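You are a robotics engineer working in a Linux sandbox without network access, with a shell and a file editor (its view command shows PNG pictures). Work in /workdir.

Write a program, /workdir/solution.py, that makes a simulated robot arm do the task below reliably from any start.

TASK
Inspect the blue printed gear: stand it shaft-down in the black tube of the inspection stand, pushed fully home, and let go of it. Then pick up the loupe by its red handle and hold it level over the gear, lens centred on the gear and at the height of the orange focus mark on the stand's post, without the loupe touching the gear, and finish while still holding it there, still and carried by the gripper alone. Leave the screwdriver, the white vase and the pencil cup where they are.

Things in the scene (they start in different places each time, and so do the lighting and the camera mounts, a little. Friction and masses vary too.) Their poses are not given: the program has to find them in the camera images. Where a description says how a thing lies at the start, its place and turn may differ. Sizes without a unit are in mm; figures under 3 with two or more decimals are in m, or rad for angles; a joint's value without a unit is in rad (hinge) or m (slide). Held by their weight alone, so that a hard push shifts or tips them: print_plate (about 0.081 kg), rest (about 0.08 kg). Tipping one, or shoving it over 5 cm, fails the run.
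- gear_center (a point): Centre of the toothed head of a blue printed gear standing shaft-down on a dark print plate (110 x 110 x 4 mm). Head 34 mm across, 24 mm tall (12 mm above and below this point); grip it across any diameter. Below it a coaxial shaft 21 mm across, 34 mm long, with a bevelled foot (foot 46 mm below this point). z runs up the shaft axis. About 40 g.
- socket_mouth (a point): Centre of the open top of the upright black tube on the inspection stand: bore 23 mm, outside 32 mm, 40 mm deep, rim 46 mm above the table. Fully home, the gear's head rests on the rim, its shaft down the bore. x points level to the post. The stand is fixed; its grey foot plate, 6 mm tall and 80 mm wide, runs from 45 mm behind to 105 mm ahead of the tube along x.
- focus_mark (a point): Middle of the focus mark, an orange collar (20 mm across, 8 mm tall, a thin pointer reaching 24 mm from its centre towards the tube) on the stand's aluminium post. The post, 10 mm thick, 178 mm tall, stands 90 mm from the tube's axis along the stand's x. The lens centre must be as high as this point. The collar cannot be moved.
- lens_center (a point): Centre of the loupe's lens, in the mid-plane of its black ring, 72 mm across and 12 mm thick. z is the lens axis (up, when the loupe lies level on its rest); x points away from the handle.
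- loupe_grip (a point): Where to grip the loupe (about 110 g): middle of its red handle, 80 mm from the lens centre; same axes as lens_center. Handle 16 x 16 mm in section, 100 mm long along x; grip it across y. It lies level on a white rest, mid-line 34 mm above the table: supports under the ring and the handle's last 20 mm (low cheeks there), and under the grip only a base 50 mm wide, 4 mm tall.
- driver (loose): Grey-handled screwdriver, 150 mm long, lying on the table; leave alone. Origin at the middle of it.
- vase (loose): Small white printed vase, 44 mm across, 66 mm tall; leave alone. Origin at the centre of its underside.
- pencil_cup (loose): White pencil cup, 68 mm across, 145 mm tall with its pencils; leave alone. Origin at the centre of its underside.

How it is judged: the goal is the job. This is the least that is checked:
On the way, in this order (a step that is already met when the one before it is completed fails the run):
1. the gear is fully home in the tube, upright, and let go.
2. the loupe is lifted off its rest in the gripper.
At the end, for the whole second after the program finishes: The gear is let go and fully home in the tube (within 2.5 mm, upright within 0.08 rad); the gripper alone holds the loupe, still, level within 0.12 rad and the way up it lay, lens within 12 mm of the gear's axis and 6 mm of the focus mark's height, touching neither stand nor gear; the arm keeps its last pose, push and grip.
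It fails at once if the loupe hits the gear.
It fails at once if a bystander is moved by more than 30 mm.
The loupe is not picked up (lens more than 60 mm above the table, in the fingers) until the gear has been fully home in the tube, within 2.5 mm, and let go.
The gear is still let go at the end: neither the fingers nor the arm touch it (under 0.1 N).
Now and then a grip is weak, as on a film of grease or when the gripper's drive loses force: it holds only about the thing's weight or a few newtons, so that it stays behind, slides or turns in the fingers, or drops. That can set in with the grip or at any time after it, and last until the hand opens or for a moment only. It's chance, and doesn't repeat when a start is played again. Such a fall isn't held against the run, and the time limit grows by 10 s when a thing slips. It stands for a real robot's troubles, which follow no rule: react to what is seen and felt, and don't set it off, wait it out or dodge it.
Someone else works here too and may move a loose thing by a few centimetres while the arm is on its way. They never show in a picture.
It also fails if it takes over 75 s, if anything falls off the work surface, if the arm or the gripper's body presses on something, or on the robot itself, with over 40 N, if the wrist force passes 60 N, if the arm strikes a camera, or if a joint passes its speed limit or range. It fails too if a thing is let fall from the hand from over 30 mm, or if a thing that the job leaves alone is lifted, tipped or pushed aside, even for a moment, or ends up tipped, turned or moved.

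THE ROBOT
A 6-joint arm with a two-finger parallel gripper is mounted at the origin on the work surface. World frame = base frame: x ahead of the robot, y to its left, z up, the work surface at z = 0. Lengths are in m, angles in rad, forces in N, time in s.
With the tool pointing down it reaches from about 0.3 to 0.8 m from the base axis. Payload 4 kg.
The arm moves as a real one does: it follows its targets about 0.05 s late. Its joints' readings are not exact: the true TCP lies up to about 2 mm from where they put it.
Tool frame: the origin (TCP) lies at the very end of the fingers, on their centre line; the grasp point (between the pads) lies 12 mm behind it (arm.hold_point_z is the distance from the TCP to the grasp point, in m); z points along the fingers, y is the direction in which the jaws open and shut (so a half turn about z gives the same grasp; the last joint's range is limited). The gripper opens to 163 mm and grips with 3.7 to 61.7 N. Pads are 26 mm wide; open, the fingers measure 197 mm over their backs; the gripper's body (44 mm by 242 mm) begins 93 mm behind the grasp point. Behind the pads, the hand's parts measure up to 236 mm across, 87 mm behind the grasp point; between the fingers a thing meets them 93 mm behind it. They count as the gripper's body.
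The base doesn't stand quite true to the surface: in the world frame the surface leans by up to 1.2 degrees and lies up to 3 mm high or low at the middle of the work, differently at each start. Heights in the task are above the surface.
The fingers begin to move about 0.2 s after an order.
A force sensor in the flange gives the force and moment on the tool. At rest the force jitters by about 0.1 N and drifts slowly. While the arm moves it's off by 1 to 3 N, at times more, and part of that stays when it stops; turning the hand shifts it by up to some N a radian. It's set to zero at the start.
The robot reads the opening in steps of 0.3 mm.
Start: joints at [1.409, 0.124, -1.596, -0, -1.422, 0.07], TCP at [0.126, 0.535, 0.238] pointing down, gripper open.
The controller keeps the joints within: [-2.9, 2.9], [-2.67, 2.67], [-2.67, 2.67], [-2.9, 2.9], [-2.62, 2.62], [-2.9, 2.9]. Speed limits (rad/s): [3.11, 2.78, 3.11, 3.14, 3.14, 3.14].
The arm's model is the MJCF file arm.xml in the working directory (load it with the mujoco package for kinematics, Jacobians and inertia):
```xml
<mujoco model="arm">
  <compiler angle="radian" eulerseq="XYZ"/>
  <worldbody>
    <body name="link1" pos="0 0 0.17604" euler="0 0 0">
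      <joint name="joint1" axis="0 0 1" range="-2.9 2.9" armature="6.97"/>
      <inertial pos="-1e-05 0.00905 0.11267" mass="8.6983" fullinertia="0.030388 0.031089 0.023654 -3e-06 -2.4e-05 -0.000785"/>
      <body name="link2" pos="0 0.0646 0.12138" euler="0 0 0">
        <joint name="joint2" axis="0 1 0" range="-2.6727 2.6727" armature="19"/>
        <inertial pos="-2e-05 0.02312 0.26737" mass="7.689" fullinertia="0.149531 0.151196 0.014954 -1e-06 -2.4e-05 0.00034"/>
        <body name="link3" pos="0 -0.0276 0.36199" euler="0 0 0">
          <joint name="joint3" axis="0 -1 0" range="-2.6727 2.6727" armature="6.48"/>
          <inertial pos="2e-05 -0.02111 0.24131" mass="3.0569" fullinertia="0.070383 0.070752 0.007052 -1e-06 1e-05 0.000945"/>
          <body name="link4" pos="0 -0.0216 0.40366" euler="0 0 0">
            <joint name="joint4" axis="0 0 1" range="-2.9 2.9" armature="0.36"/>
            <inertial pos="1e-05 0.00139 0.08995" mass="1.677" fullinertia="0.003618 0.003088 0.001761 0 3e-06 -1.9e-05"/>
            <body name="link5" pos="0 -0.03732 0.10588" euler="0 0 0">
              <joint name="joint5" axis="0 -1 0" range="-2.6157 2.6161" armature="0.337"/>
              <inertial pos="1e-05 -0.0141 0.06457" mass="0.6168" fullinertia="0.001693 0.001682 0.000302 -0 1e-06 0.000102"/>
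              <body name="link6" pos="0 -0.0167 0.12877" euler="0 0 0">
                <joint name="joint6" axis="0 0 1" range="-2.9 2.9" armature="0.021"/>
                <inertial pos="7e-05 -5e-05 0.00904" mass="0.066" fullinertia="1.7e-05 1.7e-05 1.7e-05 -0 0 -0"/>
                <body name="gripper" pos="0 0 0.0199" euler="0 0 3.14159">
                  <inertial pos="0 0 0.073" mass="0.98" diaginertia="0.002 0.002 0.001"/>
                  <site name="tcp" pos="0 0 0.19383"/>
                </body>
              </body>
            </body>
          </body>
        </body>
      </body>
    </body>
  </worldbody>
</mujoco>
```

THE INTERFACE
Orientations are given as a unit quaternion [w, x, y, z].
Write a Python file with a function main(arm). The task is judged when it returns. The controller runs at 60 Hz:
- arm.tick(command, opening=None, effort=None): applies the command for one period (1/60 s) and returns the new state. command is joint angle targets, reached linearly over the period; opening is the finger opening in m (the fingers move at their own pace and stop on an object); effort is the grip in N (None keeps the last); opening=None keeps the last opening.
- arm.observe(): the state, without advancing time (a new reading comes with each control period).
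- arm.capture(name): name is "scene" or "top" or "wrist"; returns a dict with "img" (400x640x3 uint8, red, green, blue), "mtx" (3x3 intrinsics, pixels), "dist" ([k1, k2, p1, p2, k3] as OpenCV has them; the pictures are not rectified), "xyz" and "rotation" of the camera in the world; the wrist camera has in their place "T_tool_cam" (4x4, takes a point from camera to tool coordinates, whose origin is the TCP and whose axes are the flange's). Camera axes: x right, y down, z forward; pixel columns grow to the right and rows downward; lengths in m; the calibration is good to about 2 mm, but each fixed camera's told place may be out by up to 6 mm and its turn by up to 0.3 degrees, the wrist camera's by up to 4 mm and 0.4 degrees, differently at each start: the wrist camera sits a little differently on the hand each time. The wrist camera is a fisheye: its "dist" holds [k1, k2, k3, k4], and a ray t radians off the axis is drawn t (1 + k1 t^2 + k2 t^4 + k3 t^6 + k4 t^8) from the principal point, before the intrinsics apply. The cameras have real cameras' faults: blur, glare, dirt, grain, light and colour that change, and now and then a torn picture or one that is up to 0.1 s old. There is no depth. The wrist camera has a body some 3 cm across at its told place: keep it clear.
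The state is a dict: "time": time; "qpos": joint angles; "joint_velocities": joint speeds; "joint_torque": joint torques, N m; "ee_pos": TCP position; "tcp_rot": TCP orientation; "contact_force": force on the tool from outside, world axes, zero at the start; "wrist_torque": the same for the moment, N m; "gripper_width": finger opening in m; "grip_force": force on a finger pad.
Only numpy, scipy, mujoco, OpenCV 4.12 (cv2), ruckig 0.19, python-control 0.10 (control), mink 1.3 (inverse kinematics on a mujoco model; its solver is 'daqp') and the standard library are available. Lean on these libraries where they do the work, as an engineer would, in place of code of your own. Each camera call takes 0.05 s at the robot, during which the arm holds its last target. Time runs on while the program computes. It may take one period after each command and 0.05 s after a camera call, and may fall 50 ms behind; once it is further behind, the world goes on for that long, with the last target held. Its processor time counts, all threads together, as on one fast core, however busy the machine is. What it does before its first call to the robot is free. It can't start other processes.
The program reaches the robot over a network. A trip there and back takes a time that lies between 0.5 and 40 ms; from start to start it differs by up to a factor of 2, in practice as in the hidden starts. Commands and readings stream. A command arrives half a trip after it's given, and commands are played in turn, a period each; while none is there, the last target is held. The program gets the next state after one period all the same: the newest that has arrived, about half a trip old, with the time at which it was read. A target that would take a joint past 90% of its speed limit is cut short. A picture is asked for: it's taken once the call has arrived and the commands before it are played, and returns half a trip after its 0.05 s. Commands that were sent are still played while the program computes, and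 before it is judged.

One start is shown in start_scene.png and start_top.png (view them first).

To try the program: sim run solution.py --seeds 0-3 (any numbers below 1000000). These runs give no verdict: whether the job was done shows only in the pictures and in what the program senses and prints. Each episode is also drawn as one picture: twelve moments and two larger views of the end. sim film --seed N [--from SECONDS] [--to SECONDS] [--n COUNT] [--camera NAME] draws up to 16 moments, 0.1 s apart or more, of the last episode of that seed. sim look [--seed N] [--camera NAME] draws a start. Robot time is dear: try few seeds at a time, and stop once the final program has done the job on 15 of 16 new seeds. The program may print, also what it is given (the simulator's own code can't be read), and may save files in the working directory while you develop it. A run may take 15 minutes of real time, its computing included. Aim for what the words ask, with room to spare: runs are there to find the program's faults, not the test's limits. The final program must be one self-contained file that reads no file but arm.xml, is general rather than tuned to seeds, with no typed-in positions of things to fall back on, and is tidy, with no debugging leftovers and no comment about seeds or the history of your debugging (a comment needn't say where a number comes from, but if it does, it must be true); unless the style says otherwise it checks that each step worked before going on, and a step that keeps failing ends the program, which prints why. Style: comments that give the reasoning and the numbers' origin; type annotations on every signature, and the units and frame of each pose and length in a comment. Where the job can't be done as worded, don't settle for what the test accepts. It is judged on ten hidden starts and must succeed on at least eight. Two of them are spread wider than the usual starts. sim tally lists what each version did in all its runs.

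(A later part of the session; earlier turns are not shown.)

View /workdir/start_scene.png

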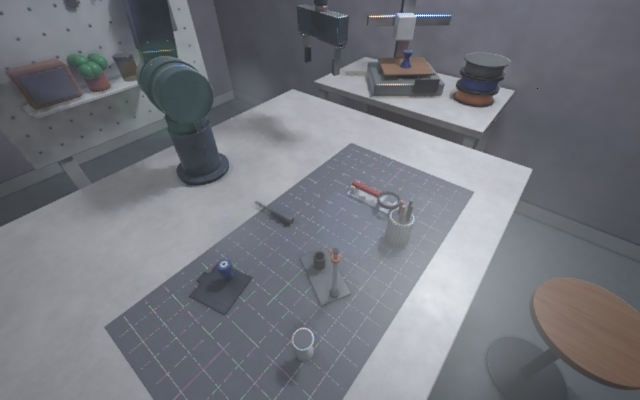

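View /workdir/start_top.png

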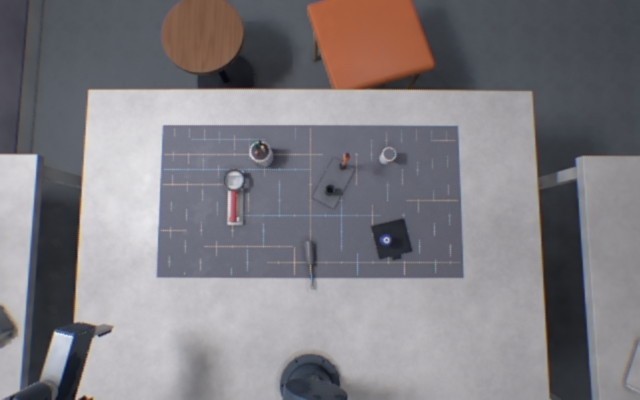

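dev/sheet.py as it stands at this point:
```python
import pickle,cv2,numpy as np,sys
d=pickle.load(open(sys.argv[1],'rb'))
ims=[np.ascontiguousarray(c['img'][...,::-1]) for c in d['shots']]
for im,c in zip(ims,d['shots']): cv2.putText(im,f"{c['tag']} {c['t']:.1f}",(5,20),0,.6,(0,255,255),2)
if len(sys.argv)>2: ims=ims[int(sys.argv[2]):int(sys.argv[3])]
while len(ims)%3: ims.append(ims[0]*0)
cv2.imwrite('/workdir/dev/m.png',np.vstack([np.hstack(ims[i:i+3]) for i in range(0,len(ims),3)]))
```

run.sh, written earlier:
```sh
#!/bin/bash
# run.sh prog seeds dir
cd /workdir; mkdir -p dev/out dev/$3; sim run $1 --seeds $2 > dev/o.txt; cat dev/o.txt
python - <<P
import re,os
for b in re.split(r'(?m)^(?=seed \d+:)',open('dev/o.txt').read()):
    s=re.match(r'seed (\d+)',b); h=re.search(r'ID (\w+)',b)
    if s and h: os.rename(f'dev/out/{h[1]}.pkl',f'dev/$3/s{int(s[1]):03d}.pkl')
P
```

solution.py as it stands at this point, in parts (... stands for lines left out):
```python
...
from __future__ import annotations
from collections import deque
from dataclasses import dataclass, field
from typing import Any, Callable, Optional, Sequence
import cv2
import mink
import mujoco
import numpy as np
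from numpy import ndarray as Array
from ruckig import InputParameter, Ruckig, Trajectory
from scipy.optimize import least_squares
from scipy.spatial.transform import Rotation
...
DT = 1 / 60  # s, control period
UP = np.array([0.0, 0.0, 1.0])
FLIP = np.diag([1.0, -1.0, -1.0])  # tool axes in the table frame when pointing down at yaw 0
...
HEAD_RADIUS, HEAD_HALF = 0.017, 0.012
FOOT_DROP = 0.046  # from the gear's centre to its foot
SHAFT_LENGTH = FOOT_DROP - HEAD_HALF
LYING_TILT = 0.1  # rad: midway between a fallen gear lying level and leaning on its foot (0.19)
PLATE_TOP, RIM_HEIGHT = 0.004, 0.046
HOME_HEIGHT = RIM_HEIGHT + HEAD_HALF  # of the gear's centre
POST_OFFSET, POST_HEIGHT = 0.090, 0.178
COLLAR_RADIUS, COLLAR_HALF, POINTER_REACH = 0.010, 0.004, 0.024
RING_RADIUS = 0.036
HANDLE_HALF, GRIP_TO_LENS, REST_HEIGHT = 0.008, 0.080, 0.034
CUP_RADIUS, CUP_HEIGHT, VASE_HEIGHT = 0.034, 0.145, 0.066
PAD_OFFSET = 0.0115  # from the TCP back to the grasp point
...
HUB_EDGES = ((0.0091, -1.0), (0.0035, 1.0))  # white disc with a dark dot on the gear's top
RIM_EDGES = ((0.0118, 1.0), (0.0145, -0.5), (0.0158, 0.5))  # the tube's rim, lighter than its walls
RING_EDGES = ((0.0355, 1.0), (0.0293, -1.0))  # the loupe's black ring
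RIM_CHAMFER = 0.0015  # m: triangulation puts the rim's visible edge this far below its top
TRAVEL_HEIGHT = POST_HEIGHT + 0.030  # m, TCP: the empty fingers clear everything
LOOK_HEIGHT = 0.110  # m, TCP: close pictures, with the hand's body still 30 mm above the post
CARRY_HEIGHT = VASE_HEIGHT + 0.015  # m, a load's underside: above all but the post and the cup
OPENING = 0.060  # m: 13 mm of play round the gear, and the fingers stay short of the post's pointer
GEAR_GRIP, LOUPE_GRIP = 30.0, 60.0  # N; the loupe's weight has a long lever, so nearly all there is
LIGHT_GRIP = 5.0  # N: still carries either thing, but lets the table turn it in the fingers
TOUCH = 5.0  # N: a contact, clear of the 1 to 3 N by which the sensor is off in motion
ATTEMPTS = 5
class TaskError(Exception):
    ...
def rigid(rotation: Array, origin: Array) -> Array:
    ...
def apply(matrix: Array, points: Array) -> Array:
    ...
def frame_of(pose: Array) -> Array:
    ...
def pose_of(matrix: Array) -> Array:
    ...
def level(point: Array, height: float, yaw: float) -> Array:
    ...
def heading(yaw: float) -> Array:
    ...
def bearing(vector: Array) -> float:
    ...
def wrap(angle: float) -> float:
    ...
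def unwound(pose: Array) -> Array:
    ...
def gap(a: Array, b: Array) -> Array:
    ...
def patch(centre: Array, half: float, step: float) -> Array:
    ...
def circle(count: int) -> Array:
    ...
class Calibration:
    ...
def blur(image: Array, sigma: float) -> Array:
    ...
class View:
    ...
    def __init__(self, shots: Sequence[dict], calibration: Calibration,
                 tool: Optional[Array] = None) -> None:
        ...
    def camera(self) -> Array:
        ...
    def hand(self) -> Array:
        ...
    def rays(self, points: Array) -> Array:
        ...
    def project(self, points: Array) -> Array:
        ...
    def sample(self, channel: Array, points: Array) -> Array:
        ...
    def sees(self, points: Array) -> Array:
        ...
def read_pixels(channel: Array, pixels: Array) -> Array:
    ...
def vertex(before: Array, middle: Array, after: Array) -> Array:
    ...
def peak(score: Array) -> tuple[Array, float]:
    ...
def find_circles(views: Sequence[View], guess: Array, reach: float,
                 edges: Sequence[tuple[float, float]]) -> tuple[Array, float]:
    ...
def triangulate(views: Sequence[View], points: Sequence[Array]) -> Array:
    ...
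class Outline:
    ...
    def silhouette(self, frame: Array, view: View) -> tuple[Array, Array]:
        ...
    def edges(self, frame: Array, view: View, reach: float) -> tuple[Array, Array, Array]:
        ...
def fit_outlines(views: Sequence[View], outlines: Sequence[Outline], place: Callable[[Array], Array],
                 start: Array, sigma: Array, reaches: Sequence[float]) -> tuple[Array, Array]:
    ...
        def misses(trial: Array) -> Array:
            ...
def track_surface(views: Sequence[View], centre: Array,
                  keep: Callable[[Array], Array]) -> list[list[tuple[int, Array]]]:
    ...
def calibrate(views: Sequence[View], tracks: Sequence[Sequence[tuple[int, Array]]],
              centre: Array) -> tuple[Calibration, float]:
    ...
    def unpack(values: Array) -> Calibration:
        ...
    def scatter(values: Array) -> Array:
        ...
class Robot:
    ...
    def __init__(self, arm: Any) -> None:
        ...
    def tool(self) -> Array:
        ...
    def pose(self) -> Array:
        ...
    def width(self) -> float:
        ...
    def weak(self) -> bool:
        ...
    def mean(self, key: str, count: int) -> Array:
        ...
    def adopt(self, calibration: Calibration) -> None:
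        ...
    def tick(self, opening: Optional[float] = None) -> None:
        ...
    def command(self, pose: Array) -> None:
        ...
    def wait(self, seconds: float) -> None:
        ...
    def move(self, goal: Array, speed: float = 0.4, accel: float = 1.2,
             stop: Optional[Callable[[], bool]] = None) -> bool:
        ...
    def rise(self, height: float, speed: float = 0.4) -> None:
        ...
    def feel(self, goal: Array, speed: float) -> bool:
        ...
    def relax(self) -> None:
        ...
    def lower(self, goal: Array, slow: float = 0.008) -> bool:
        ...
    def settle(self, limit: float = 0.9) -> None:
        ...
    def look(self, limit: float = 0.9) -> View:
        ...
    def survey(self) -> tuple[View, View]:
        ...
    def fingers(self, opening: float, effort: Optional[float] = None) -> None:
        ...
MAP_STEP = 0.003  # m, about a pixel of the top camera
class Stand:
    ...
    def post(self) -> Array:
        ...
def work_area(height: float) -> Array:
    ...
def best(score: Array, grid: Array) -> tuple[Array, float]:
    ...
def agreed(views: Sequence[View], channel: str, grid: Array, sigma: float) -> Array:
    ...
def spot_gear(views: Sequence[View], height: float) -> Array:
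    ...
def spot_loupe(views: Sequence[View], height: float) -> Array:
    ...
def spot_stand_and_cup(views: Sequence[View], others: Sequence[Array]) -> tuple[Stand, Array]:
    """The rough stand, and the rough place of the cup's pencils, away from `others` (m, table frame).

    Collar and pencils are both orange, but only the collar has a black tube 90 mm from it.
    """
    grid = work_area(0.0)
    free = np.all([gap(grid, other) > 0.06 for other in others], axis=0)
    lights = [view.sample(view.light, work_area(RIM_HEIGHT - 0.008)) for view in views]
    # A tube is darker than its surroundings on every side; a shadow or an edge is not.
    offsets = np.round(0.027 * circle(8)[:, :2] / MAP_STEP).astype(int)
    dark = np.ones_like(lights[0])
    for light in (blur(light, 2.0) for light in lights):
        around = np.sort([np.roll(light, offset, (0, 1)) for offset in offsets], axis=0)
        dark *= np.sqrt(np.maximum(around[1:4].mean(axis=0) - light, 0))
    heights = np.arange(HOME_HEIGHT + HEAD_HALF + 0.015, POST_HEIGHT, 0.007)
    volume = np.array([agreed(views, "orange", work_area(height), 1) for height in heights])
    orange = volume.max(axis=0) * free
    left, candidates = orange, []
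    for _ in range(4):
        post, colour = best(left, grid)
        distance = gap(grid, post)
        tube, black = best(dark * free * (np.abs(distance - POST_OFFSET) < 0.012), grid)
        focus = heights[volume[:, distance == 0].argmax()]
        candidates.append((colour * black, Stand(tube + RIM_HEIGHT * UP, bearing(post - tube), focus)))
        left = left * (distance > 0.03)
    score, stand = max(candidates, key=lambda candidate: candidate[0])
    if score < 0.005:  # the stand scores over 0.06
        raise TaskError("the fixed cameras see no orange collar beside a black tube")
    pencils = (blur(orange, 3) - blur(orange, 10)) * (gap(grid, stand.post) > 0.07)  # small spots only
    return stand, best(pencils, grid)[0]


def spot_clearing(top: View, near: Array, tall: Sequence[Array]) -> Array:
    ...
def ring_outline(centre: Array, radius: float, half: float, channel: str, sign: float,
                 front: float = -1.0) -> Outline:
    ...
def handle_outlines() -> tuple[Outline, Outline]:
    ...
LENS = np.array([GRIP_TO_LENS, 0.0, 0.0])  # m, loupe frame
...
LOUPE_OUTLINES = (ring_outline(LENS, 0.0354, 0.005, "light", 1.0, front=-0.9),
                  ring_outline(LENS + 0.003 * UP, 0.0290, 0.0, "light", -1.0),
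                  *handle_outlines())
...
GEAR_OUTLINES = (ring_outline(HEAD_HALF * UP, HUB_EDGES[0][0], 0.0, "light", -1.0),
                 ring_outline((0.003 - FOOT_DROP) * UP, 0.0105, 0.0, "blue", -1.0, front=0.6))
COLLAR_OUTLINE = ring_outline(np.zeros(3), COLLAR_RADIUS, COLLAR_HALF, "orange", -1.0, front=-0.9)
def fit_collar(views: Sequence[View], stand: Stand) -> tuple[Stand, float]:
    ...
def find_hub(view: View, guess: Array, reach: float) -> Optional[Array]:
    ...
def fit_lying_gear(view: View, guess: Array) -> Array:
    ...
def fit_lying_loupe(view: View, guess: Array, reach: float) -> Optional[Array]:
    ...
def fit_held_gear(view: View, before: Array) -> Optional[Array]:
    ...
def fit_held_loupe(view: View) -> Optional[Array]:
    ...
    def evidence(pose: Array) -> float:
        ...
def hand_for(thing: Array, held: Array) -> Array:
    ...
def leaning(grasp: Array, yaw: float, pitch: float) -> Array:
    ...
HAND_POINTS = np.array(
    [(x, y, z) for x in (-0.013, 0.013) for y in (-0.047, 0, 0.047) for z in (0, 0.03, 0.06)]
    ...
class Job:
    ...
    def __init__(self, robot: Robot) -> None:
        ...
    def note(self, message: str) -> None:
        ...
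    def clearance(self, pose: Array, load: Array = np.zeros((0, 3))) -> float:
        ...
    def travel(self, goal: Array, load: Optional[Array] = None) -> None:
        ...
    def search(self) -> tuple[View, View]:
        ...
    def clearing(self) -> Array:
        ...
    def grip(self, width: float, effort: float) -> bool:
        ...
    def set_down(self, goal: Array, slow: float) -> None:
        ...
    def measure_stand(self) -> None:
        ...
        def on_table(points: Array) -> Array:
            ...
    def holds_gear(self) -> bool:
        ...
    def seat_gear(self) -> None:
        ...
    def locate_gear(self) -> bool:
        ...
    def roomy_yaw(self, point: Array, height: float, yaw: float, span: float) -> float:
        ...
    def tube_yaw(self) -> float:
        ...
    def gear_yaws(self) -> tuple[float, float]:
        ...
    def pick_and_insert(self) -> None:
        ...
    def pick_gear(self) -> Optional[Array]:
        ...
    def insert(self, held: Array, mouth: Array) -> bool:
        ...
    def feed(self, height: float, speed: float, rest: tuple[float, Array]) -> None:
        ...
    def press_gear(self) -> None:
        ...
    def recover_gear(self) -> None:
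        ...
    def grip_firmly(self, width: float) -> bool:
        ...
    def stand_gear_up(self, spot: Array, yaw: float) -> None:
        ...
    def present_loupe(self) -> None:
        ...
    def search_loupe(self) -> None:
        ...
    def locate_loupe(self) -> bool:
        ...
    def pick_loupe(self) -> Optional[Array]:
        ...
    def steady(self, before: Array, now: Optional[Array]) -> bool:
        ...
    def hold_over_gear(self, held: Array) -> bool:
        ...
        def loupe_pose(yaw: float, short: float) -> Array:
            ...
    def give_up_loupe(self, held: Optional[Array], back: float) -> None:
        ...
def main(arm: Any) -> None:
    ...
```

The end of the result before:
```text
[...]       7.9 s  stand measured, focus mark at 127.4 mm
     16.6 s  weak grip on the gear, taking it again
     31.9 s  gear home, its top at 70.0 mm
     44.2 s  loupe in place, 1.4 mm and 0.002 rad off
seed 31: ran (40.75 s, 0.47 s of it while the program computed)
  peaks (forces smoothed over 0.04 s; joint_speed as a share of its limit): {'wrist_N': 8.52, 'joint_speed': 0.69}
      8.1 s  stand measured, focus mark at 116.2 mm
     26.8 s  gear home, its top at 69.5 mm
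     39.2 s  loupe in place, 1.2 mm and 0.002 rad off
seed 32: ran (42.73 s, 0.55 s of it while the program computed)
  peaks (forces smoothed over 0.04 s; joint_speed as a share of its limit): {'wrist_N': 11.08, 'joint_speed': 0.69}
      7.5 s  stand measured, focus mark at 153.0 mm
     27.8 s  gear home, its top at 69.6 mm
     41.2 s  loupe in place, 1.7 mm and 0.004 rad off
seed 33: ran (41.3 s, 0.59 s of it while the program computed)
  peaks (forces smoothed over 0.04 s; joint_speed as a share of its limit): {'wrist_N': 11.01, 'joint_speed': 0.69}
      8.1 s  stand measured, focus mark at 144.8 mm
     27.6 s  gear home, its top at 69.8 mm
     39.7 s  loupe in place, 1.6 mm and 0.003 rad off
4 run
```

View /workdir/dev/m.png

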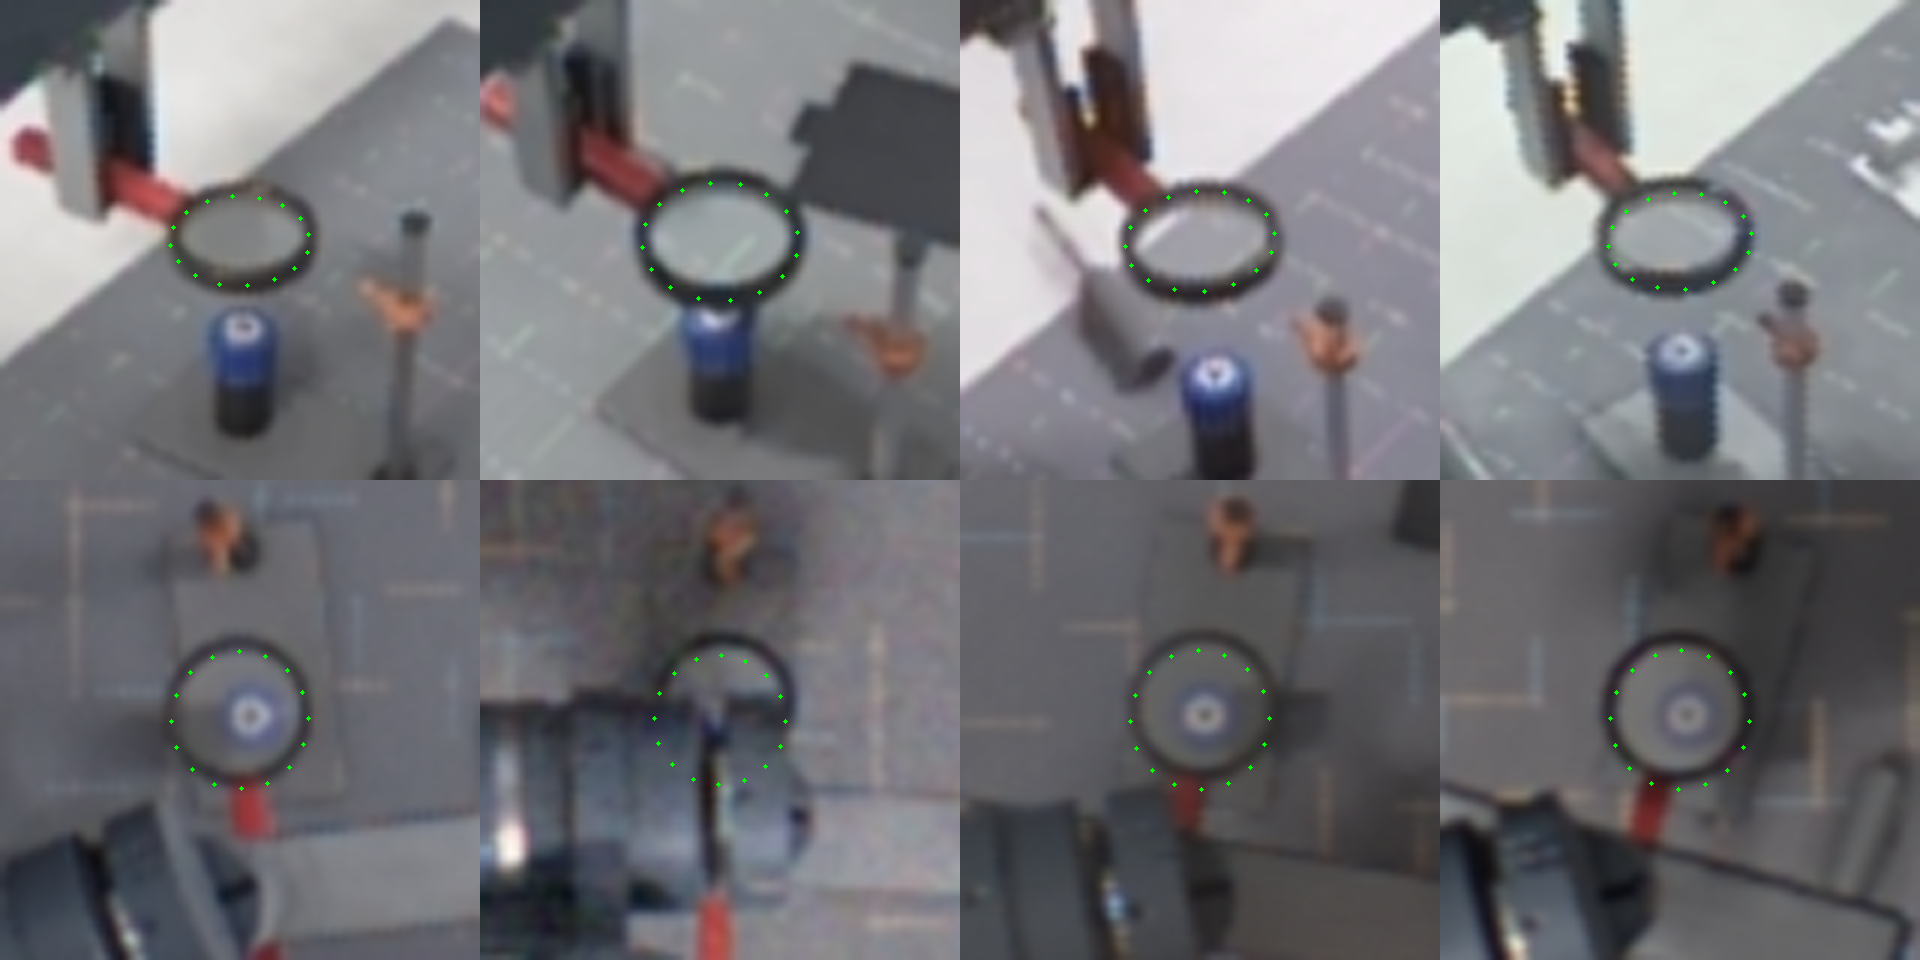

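```bash
cd /workdir; python -m pyflakes solution.py; sim run solution.py --seeds 1000-1007 | grep -v printed; sim run solution.py --seeds 1008-1015 | grep -v printed
```

```text
seed 1000: ran (40.76 s, 0.46 s of it while the program computed)
  peaks (forces smoothed over 0.04 s; joint_speed as a share of its limit): {'wrist_N': 8.05, 'joint_speed': 0.69}
      8.0 s  stand measured, focus mark at 125.8 mm
     28.1 s  gear home, its top at 69.4 mm
     39.4 s  loupe in place, 1.2 mm and 0.004 rad off
seed 1001: ran (42.01 s, 0.44 s of it while the program computed)
  peaks (forces smoothed over 0.04 s; joint_speed as a share of its limit): {'wrist_N': 7.57, 'joint_speed': 0.69}
      8.6 s  stand measured, focus mark at 139.6 mm
     27.8 s  gear home, its top at 69.8 mm
     40.6 s  loupe in place, 0.9 mm and 0.005 rad off
seed 1002: ran (41.0 s, 0.51 s of it while the program computed)
  peaks (forces smoothed over 0.04 s; joint_speed as a share of its limit): {'wrist_N': 7.43, 'joint_speed': 0.69}
      8.5 s  stand measured, focus mark at 121.6 mm
     27.1 s  gear home, its top at 69.7 mm
     39.6 s  loupe in place, 0.7 mm and 0.002 rad off
seed 1003: ran (39.97 s, 0.47 s of it while the program computed)
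  peaks (forces smoothed over 0.04 s; joint_speed as a share of its limit): {'wrist_N': 7.8, 'joint_speed': 0.69}
      8.2 s  stand measured, focus mark at 128.2 mm
     27.0 s  gear home, its top at 70.0 mm
     38.6 s  loupe in place, 1.1 mm and 0.001 rad off
seed 1004: ran (42.5 s, 0.46 s of it while the program computed)
  peaks (forces smoothed over 0.04 s; joint_speed as a share of its limit): {'wrist_N': 8.91, 'joint_speed': 0.69}
      8.1 s  stand measured, focus mark at 119.6 mm
     16.1 s  weak grip on the gear, taking it again
     29.2 s  gear home, its top at 69.9 mm
     41.1 s  loupe in place, 1.1 mm and 0.001 rad off
seed 1005: ran (45.53 s, 0.53 s of it while the program computed)
  peaks (forces smoothed over 0.04 s; joint_speed as a share of its limit): {'wrist_N': 2.8, 'joint_speed': 0.69}
      8.1 s  stand measured, focus mark at 120.7 mm
     29.2 s  gear home, its top at 69.5 mm
     36.7 s  weak grip on the loupe, taking it again
     44.2 s  loupe in place, 0.7 mm and 0.004 rad off
seed 1006: ran (40.01 s, 0.51 s of it while the program computed)
  peaks (forces smoothed over 0.04 s; joint_speed as a share of its limit): {'wrist_N': 7.89, 'joint_speed': 0.69}
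      8.0 s  stand measured, focus mark at 130.8 mm
     27.3 s  gear home, its top at 69.8 mm
     38.6 s  loupe in place, 1.2 mm and 0.005 rad off
seed 1007: ran (16.29 s, 0.3 s of it while the program computed)
  peaks (forces smoothed over 0.04 s; joint_speed as a share of its limit): {'wrist_N': 1.65, 'joint_speed': 0.69}
    Stopped: the tube and the focus mark could not be measured.
seed 1000 drawn, picture: /workdir/pics/film_97_1000.png
seed 1001 drawn, picture: /workdir/pics/film_97_1001.png
seed 1002 drawn, picture: /workdir/pics/film_97_1002.png
seed 1003 drawn, picture: /workdir/pics/film_97_1003.png
seed 1004 drawn, picture: /workdir/pics/film_97_1004.png
seed 1005 drawn, picture: /workdir/pics/film_97_1005.png
seed 1006 drawn, picture: /workdir/pics/film_97_1006.png
seed 1007 drawn, picture: /workdir/pics/film_97_1007.png
8 run
seed 1008: ran (44.66 s, 0.55 s of it while the program computed)
  peaks (forces smoothed over 0.04 s; joint_speed as a share of its limit): {'wrist_N': 11.99, 'joint_speed': 0.69}
      7.8 s  stand measured, focus mark at 130.5 mm
     16.2 s  weak grip on the gear, taking it again
     30.2 s  gear home, its top at 69.7 mm
     43.3 s  loupe in place, 1.3 mm and 0.003 rad off
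seed 1009: ran (42.07 s, 0.47 s of it while the program computed)
  peaks (forces smoothed over 0.04 s; joint_speed as a share of its limit): {'wrist_N': 12.91, 'joint_speed': 0.69}
      7.5 s  stand measured, focus mark at 137.0 mm
     28.6 s  gear home, its top at 69.6 mm
     40.7 s  loupe in place, 0.5 mm and 0.001 rad off
seed 1010: ran (41.19 s, 0.42 s of it while the program computed)
  peaks (forces smoothed over 0.04 s; joint_speed as a share of its limit): {'wrist_N': 11.14, 'joint_speed': 0.69}
      8.2 s  stand measured, focus mark at 131.2 mm
     27.4 s  gear home, its top at 69.8 mm
     39.8 s  loupe in place, 1.0 mm and 0.001 rad off
seed 1011: ran (44.47 s, 0.54 s of it while the program computed)
  peaks (forces smoothed over 0.04 s; joint_speed as a share of its limit): {'wrist_N': 7.09, 'joint_speed': 0.69}
      8.8 s  stand measured, focus mark at 131.0 mm
     28.4 s  gear home, its top at 69.7 mm
     35.5 s  weak grip on the loupe, taking it again
     43.1 s  loupe in place, 1.2 mm and 0.002 rad off
seed 1012: ran (41.63 s, 0.56 s of it while the program computed)
  peaks (forces smoothed over 0.04 s; joint_speed as a share of its limit): {'wrist_N': 12.31, 'joint_speed': 0.69}
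      7.7 s  stand measured, focus mark at 137.7 mm
     26.6 s  gear home, its top at 69.4 mm
     40.2 s  loupe in place, 0.9 mm and 0.001 rad off
seed 1013: ran (43.64 s, 0.47 s of it while the program computed)
  peaks (forces smoothed over 0.04 s; joint_speed as a share of its limit): {'wrist_N': 7.2, 'joint_speed': 0.69}
      8.7 s  stand measured, focus mark at 135.5 mm
     29.8 s  gear home, its top at 69.7 mm
     42.2 s  loupe in place, 1.1 mm and 0.001 rad off
seed 1014: ran (41.66 s, 0.49 s of it while the program computed)
  peaks (forces smoothed over 0.04 s; joint_speed as a share of its limit): {'wrist_N': 7.53, 'joint_speed': 0.69}
      8.5 s  stand measured, focus mark at 147.9 mm
     27.5 s  gear home, its top at 69.7 mm
     40.3 s  loupe in place, 1.3 mm and 0.002 rad off
seed 1015: ran (43.93 s, 0.53 s of it while the program computed)
  peaks (forces smoothed over 0.04 s; joint_speed as a share of its limit): {'wrist_N': 9.78, 'joint_speed': 0.69}
      7.6 s  stand measured, focus mark at 128.8 mm
     16.1 s  weak grip on the gear, taking it again
     30.5 s  gear home, its top at 69.5 mm
     42.5 s  loupe in place, 1.1 mm and 0.001 rad off
seed 1008 drawn, picture: /workdir/pics/film_105_1008.png
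seed 1009 drawn, picture: /workdir/pics/film_105_1009.png
seed 1010 drawn, picture: /workdir/pics/film_105_1010.png
seed 1011 drawn, picture: /workdir/pics/film_105_1011.png
seed 1012 drawn, picture: /workdir/pics/film_105_1012.png
seed 1013 drawn, picture: /workdir/pics/film_105_1013.png
seed 1014 drawn, picture: /workdir/pics/film_105_1014.png
seed 1015 drawn, picture: /workdir/pics/film_105_1015.png
8 run
```

```bash
cd /workdir; sed 's/^            # Sound measurements.*/            print(stand, len(tracks), misfit, rim, collar, found)/' dev/p2.py > dev/p4.py; dev/run.sh dev/p4.py 1007 c | grep -v drawn; python dev/sheet.py dev/c/s1007.pkl; cd dev; python - <<'E'
import pickle,cv2,numpy as np
d=pickle.load(open('c/s1007.pkl','rb'))
ims=[c['img'][...,::-1] for c in d['shots'][::2]]+[d['fixed'][0]['img'][...,::-1]]
cv2.imwrite('m.png',np.vstack([np.hstack(ims[i:i+3]) for i in (0,3,6)]))
T=[]
for s in range(1000,1016):
    im=cv2.imread(f'../pics/film_{97 if s<1008 else 105}_{s}.png'); a=im[40:225,20:280]; b=im[490:675,920:1180]; w=im[735:985,200:400]
    t=np.vstack([a,b]); t=np.hstack([t,cv2.resize(im[700:1000,210:380],(210,370))]); cv2.putText(t,str(s),(5,20),0,.6,(0,255,255),2); T.append(t)
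cv2.imwrite('m2.png',np.vstack([np.hstack(T[i:i+4]) for i in range(0,16,4)]))
E
```

View /workdir/dev/m.png

View /workdir/dev/m2.png

```text
seed 1007: ran (16.42 s, 0.28 s of it while the program computed)
  peaks (forces smoothed over 0.04 s; joint_speed as a share of its limit): {'wrist_N': 1.65, 'joint_speed': 0.69}
  printed:
    Stand(tube=array([ 0.453, -0.15 ,  0.046]), yaw=-1.1071487177940904, focus=np.float64(0.13400000000000004)) 56 0.00012242071022714406 0.07630836218595505 0.0 Stand(tube=array([ 0.43 , -0.156,  0.046]), yaw=np.float64(-0.8871487177940901), focus=np.float64(0.069))
    Stand(tube=array([ 0.453, -0.15 ,  0.046]), yaw=-1.1071487177940904, focus=np.float64(0.13400000000000004)) 63 8.242595179797248e-05 0.08336678147315979 0.0 Stand(tube=array([ 0.477, -0.146,  0.046]), yaw=np.float64(-1.1471487177940907), focus=np.float64(0.1770000000000001))
    Stopped: the tube and the focus mark could not be measured.
    ID 86c4c3
1 run
```

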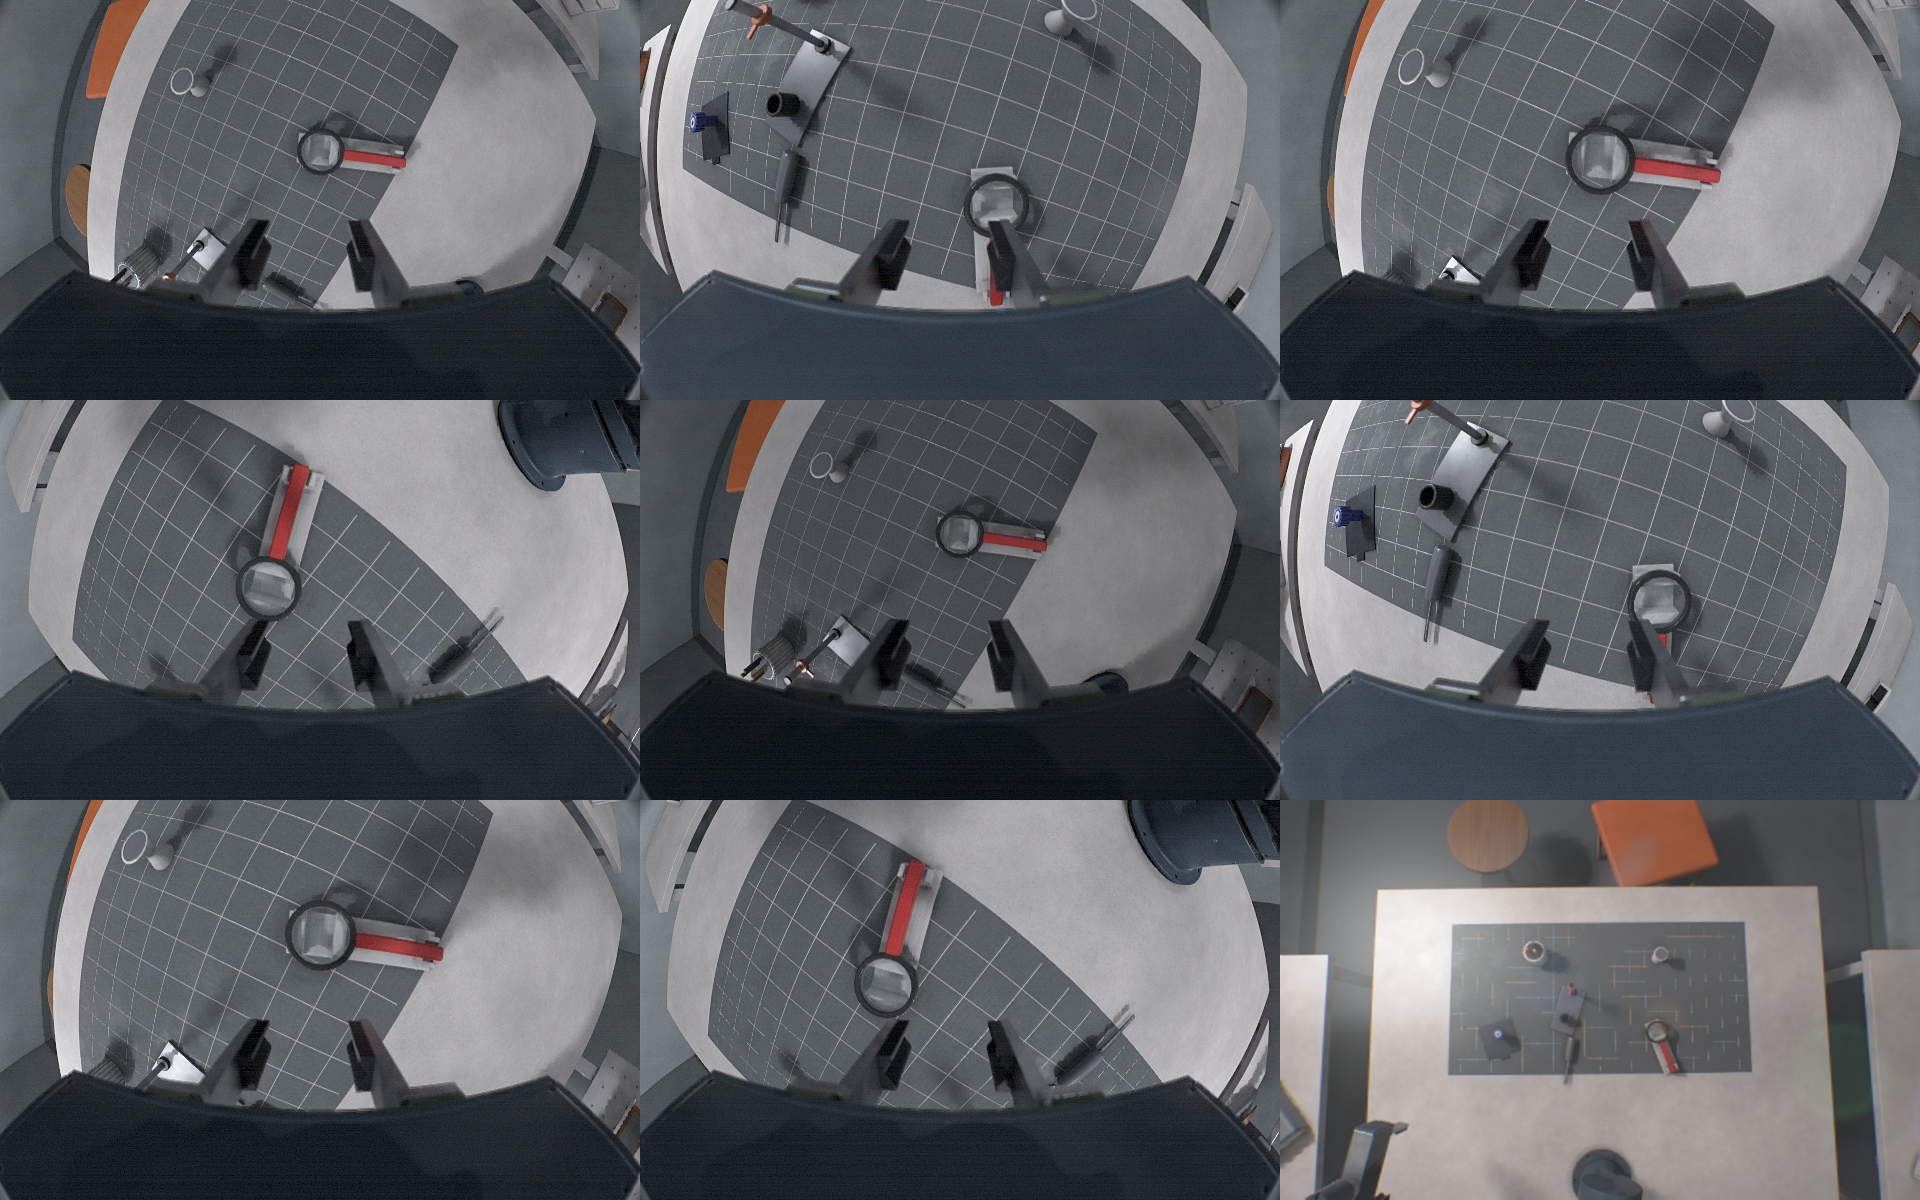

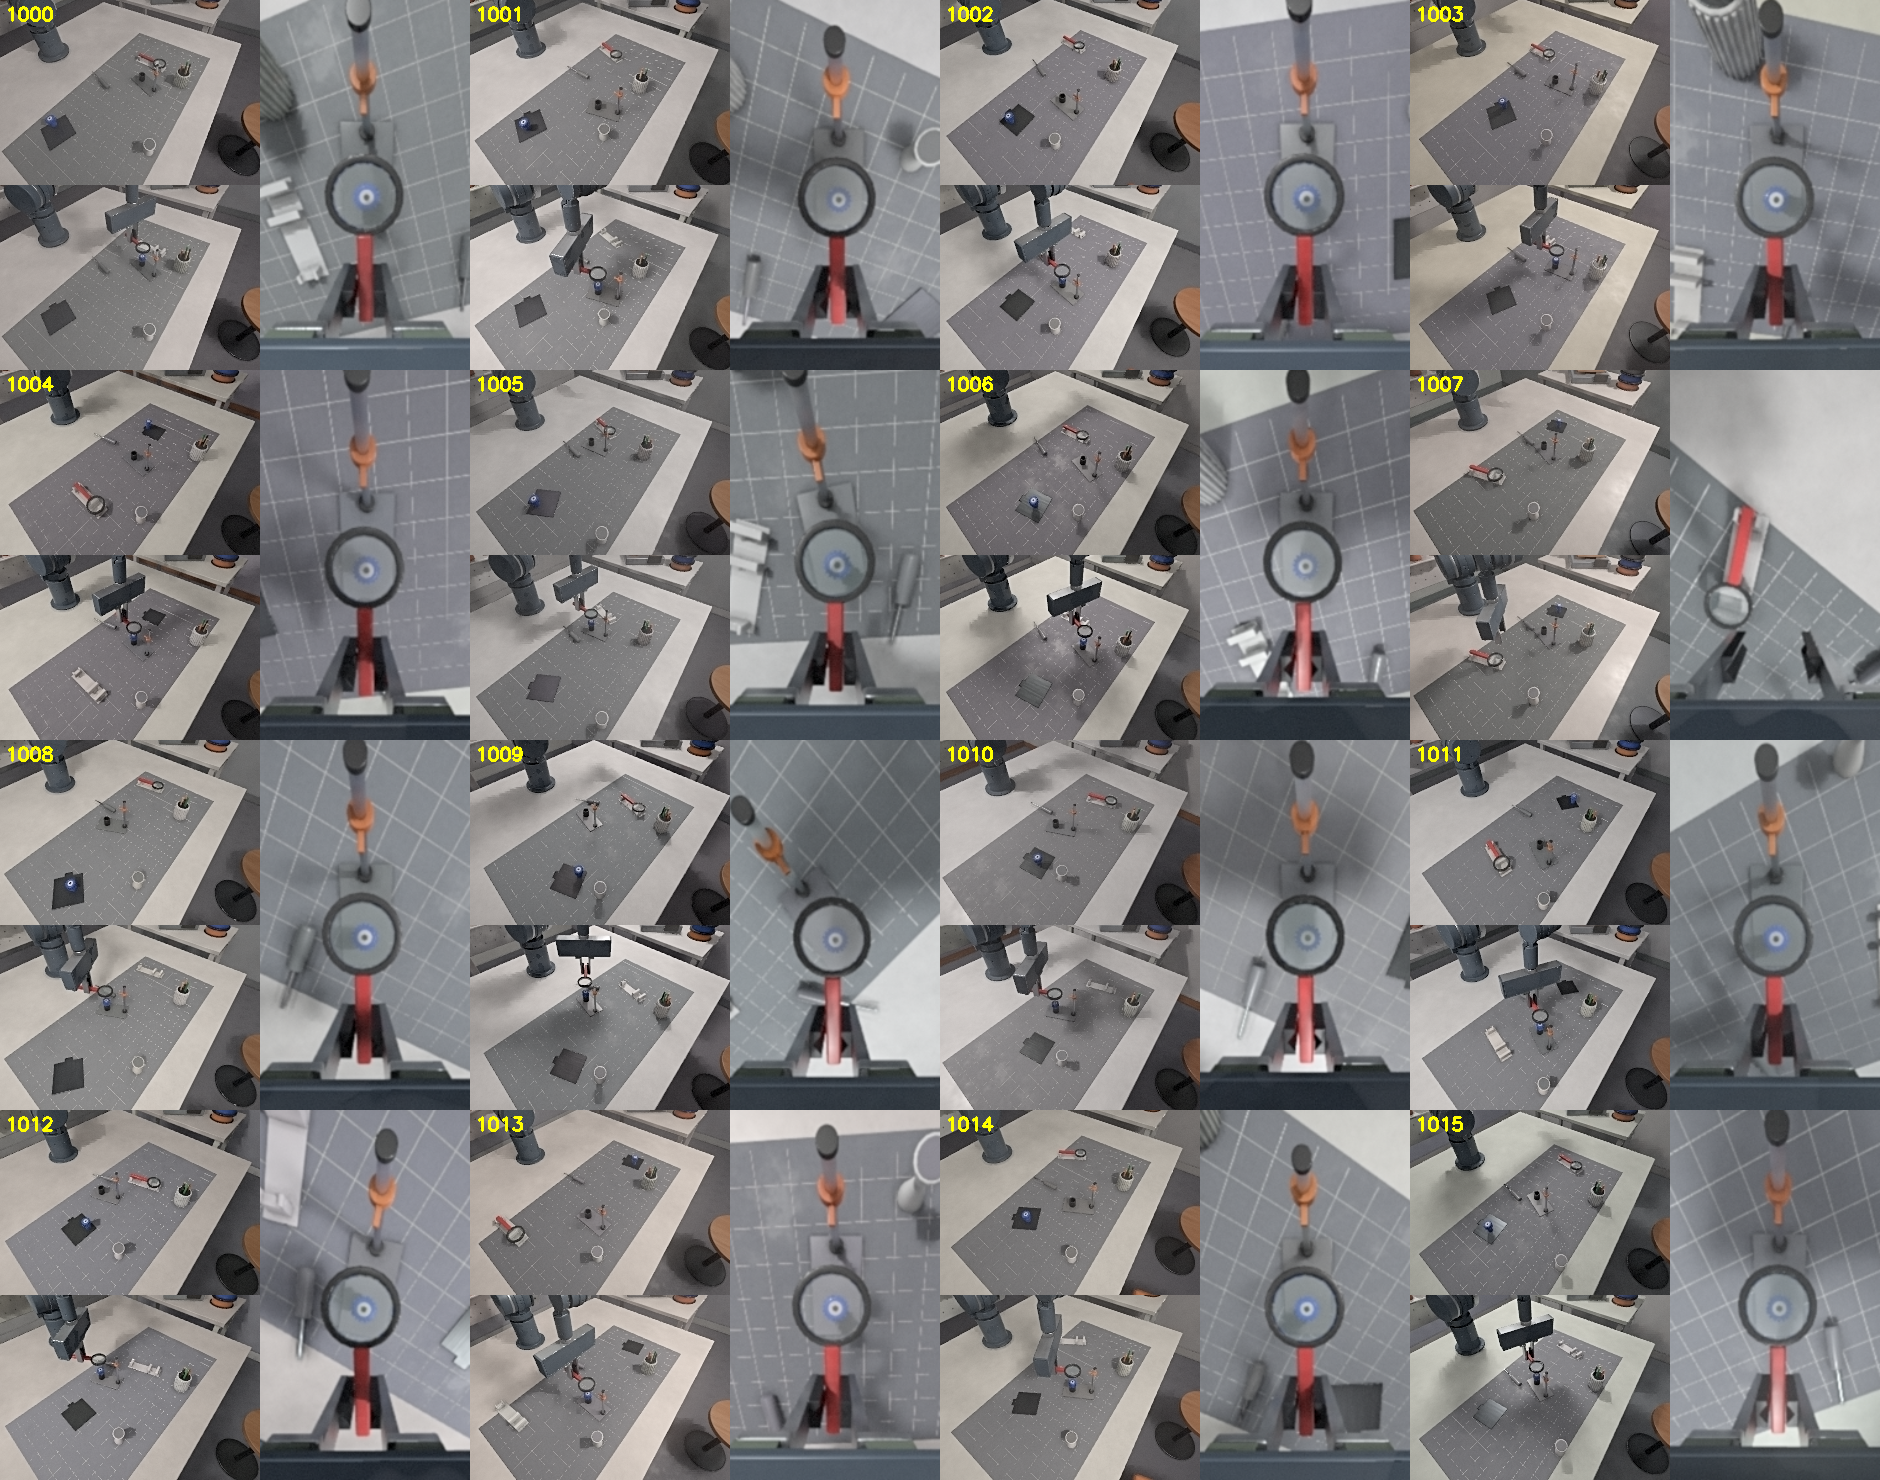

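```bash
cd /workdir/dev; python - <<'E'
import pickle
d=pickle.load(open('c/s1007.pkl','rb')); pickle.dump(dict(top=d['fixed'][:3],scene=d['fixed'][3:6]),open('fix/t1007.pkl','wb'))
from sol import *
import inspect
np.set_printoptions(precision=3,suppress=True)
src=inspect.getsource(spot_stand_and_cup).replace("        left = left *","        print(post,round(colour,3),tube,round(black,3),focus)\n        left = left *"); exec(src)
c=Calibration(); f=[View(d['fixed'][k:k+3],c) for k in (0,3)]
g,l=spot_gear(f,.05),spot_loupe(f,.034); print(g,l); print(spot_stand_and_cup(f,[g,l]))
cv2.imwrite('m.png',np.vstack([cv2.resize(np.hstack([v.shot['img'][100:350,140:480,::-1],np.repeat(np.clip(v.orange[100:350,140:480,None]*600+60,0,255),3,2).astype(np.uint8)]),None,fx=2.6,fy=2.6) for v in f]))
E
```

View /workdir/dev/m.png

```text
[0.462 0.306 0.05 ] [ 0.38  -0.213  0.034  0.367  0.     0.   ]
[ 0.492 -0.228  0.   ] 0.125 [ 0.453 -0.15   0.   ] 0.09 0.13400000000000004
[ 0.453 -0.21   0.   ] 0.119 [ 0.543 -0.174  0.   ] 0.009 0.08499999999999999
[ 0.465 -0.246  0.   ] 0.117 [ 0.453 -0.15   0.   ] 0.09 0.14800000000000005
[0.708 0.222 0.   ] 0.082 [0.702 0.144 0.   ] 0.017 0.11300000000000002
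(Stand(tube=array([ 0.453, -0.15 ,  0.046]), yaw=-1.1071487177940904, focus=np.float64(0.13400000000000004)), array([0.705, 0.222, 0.   ]))
```

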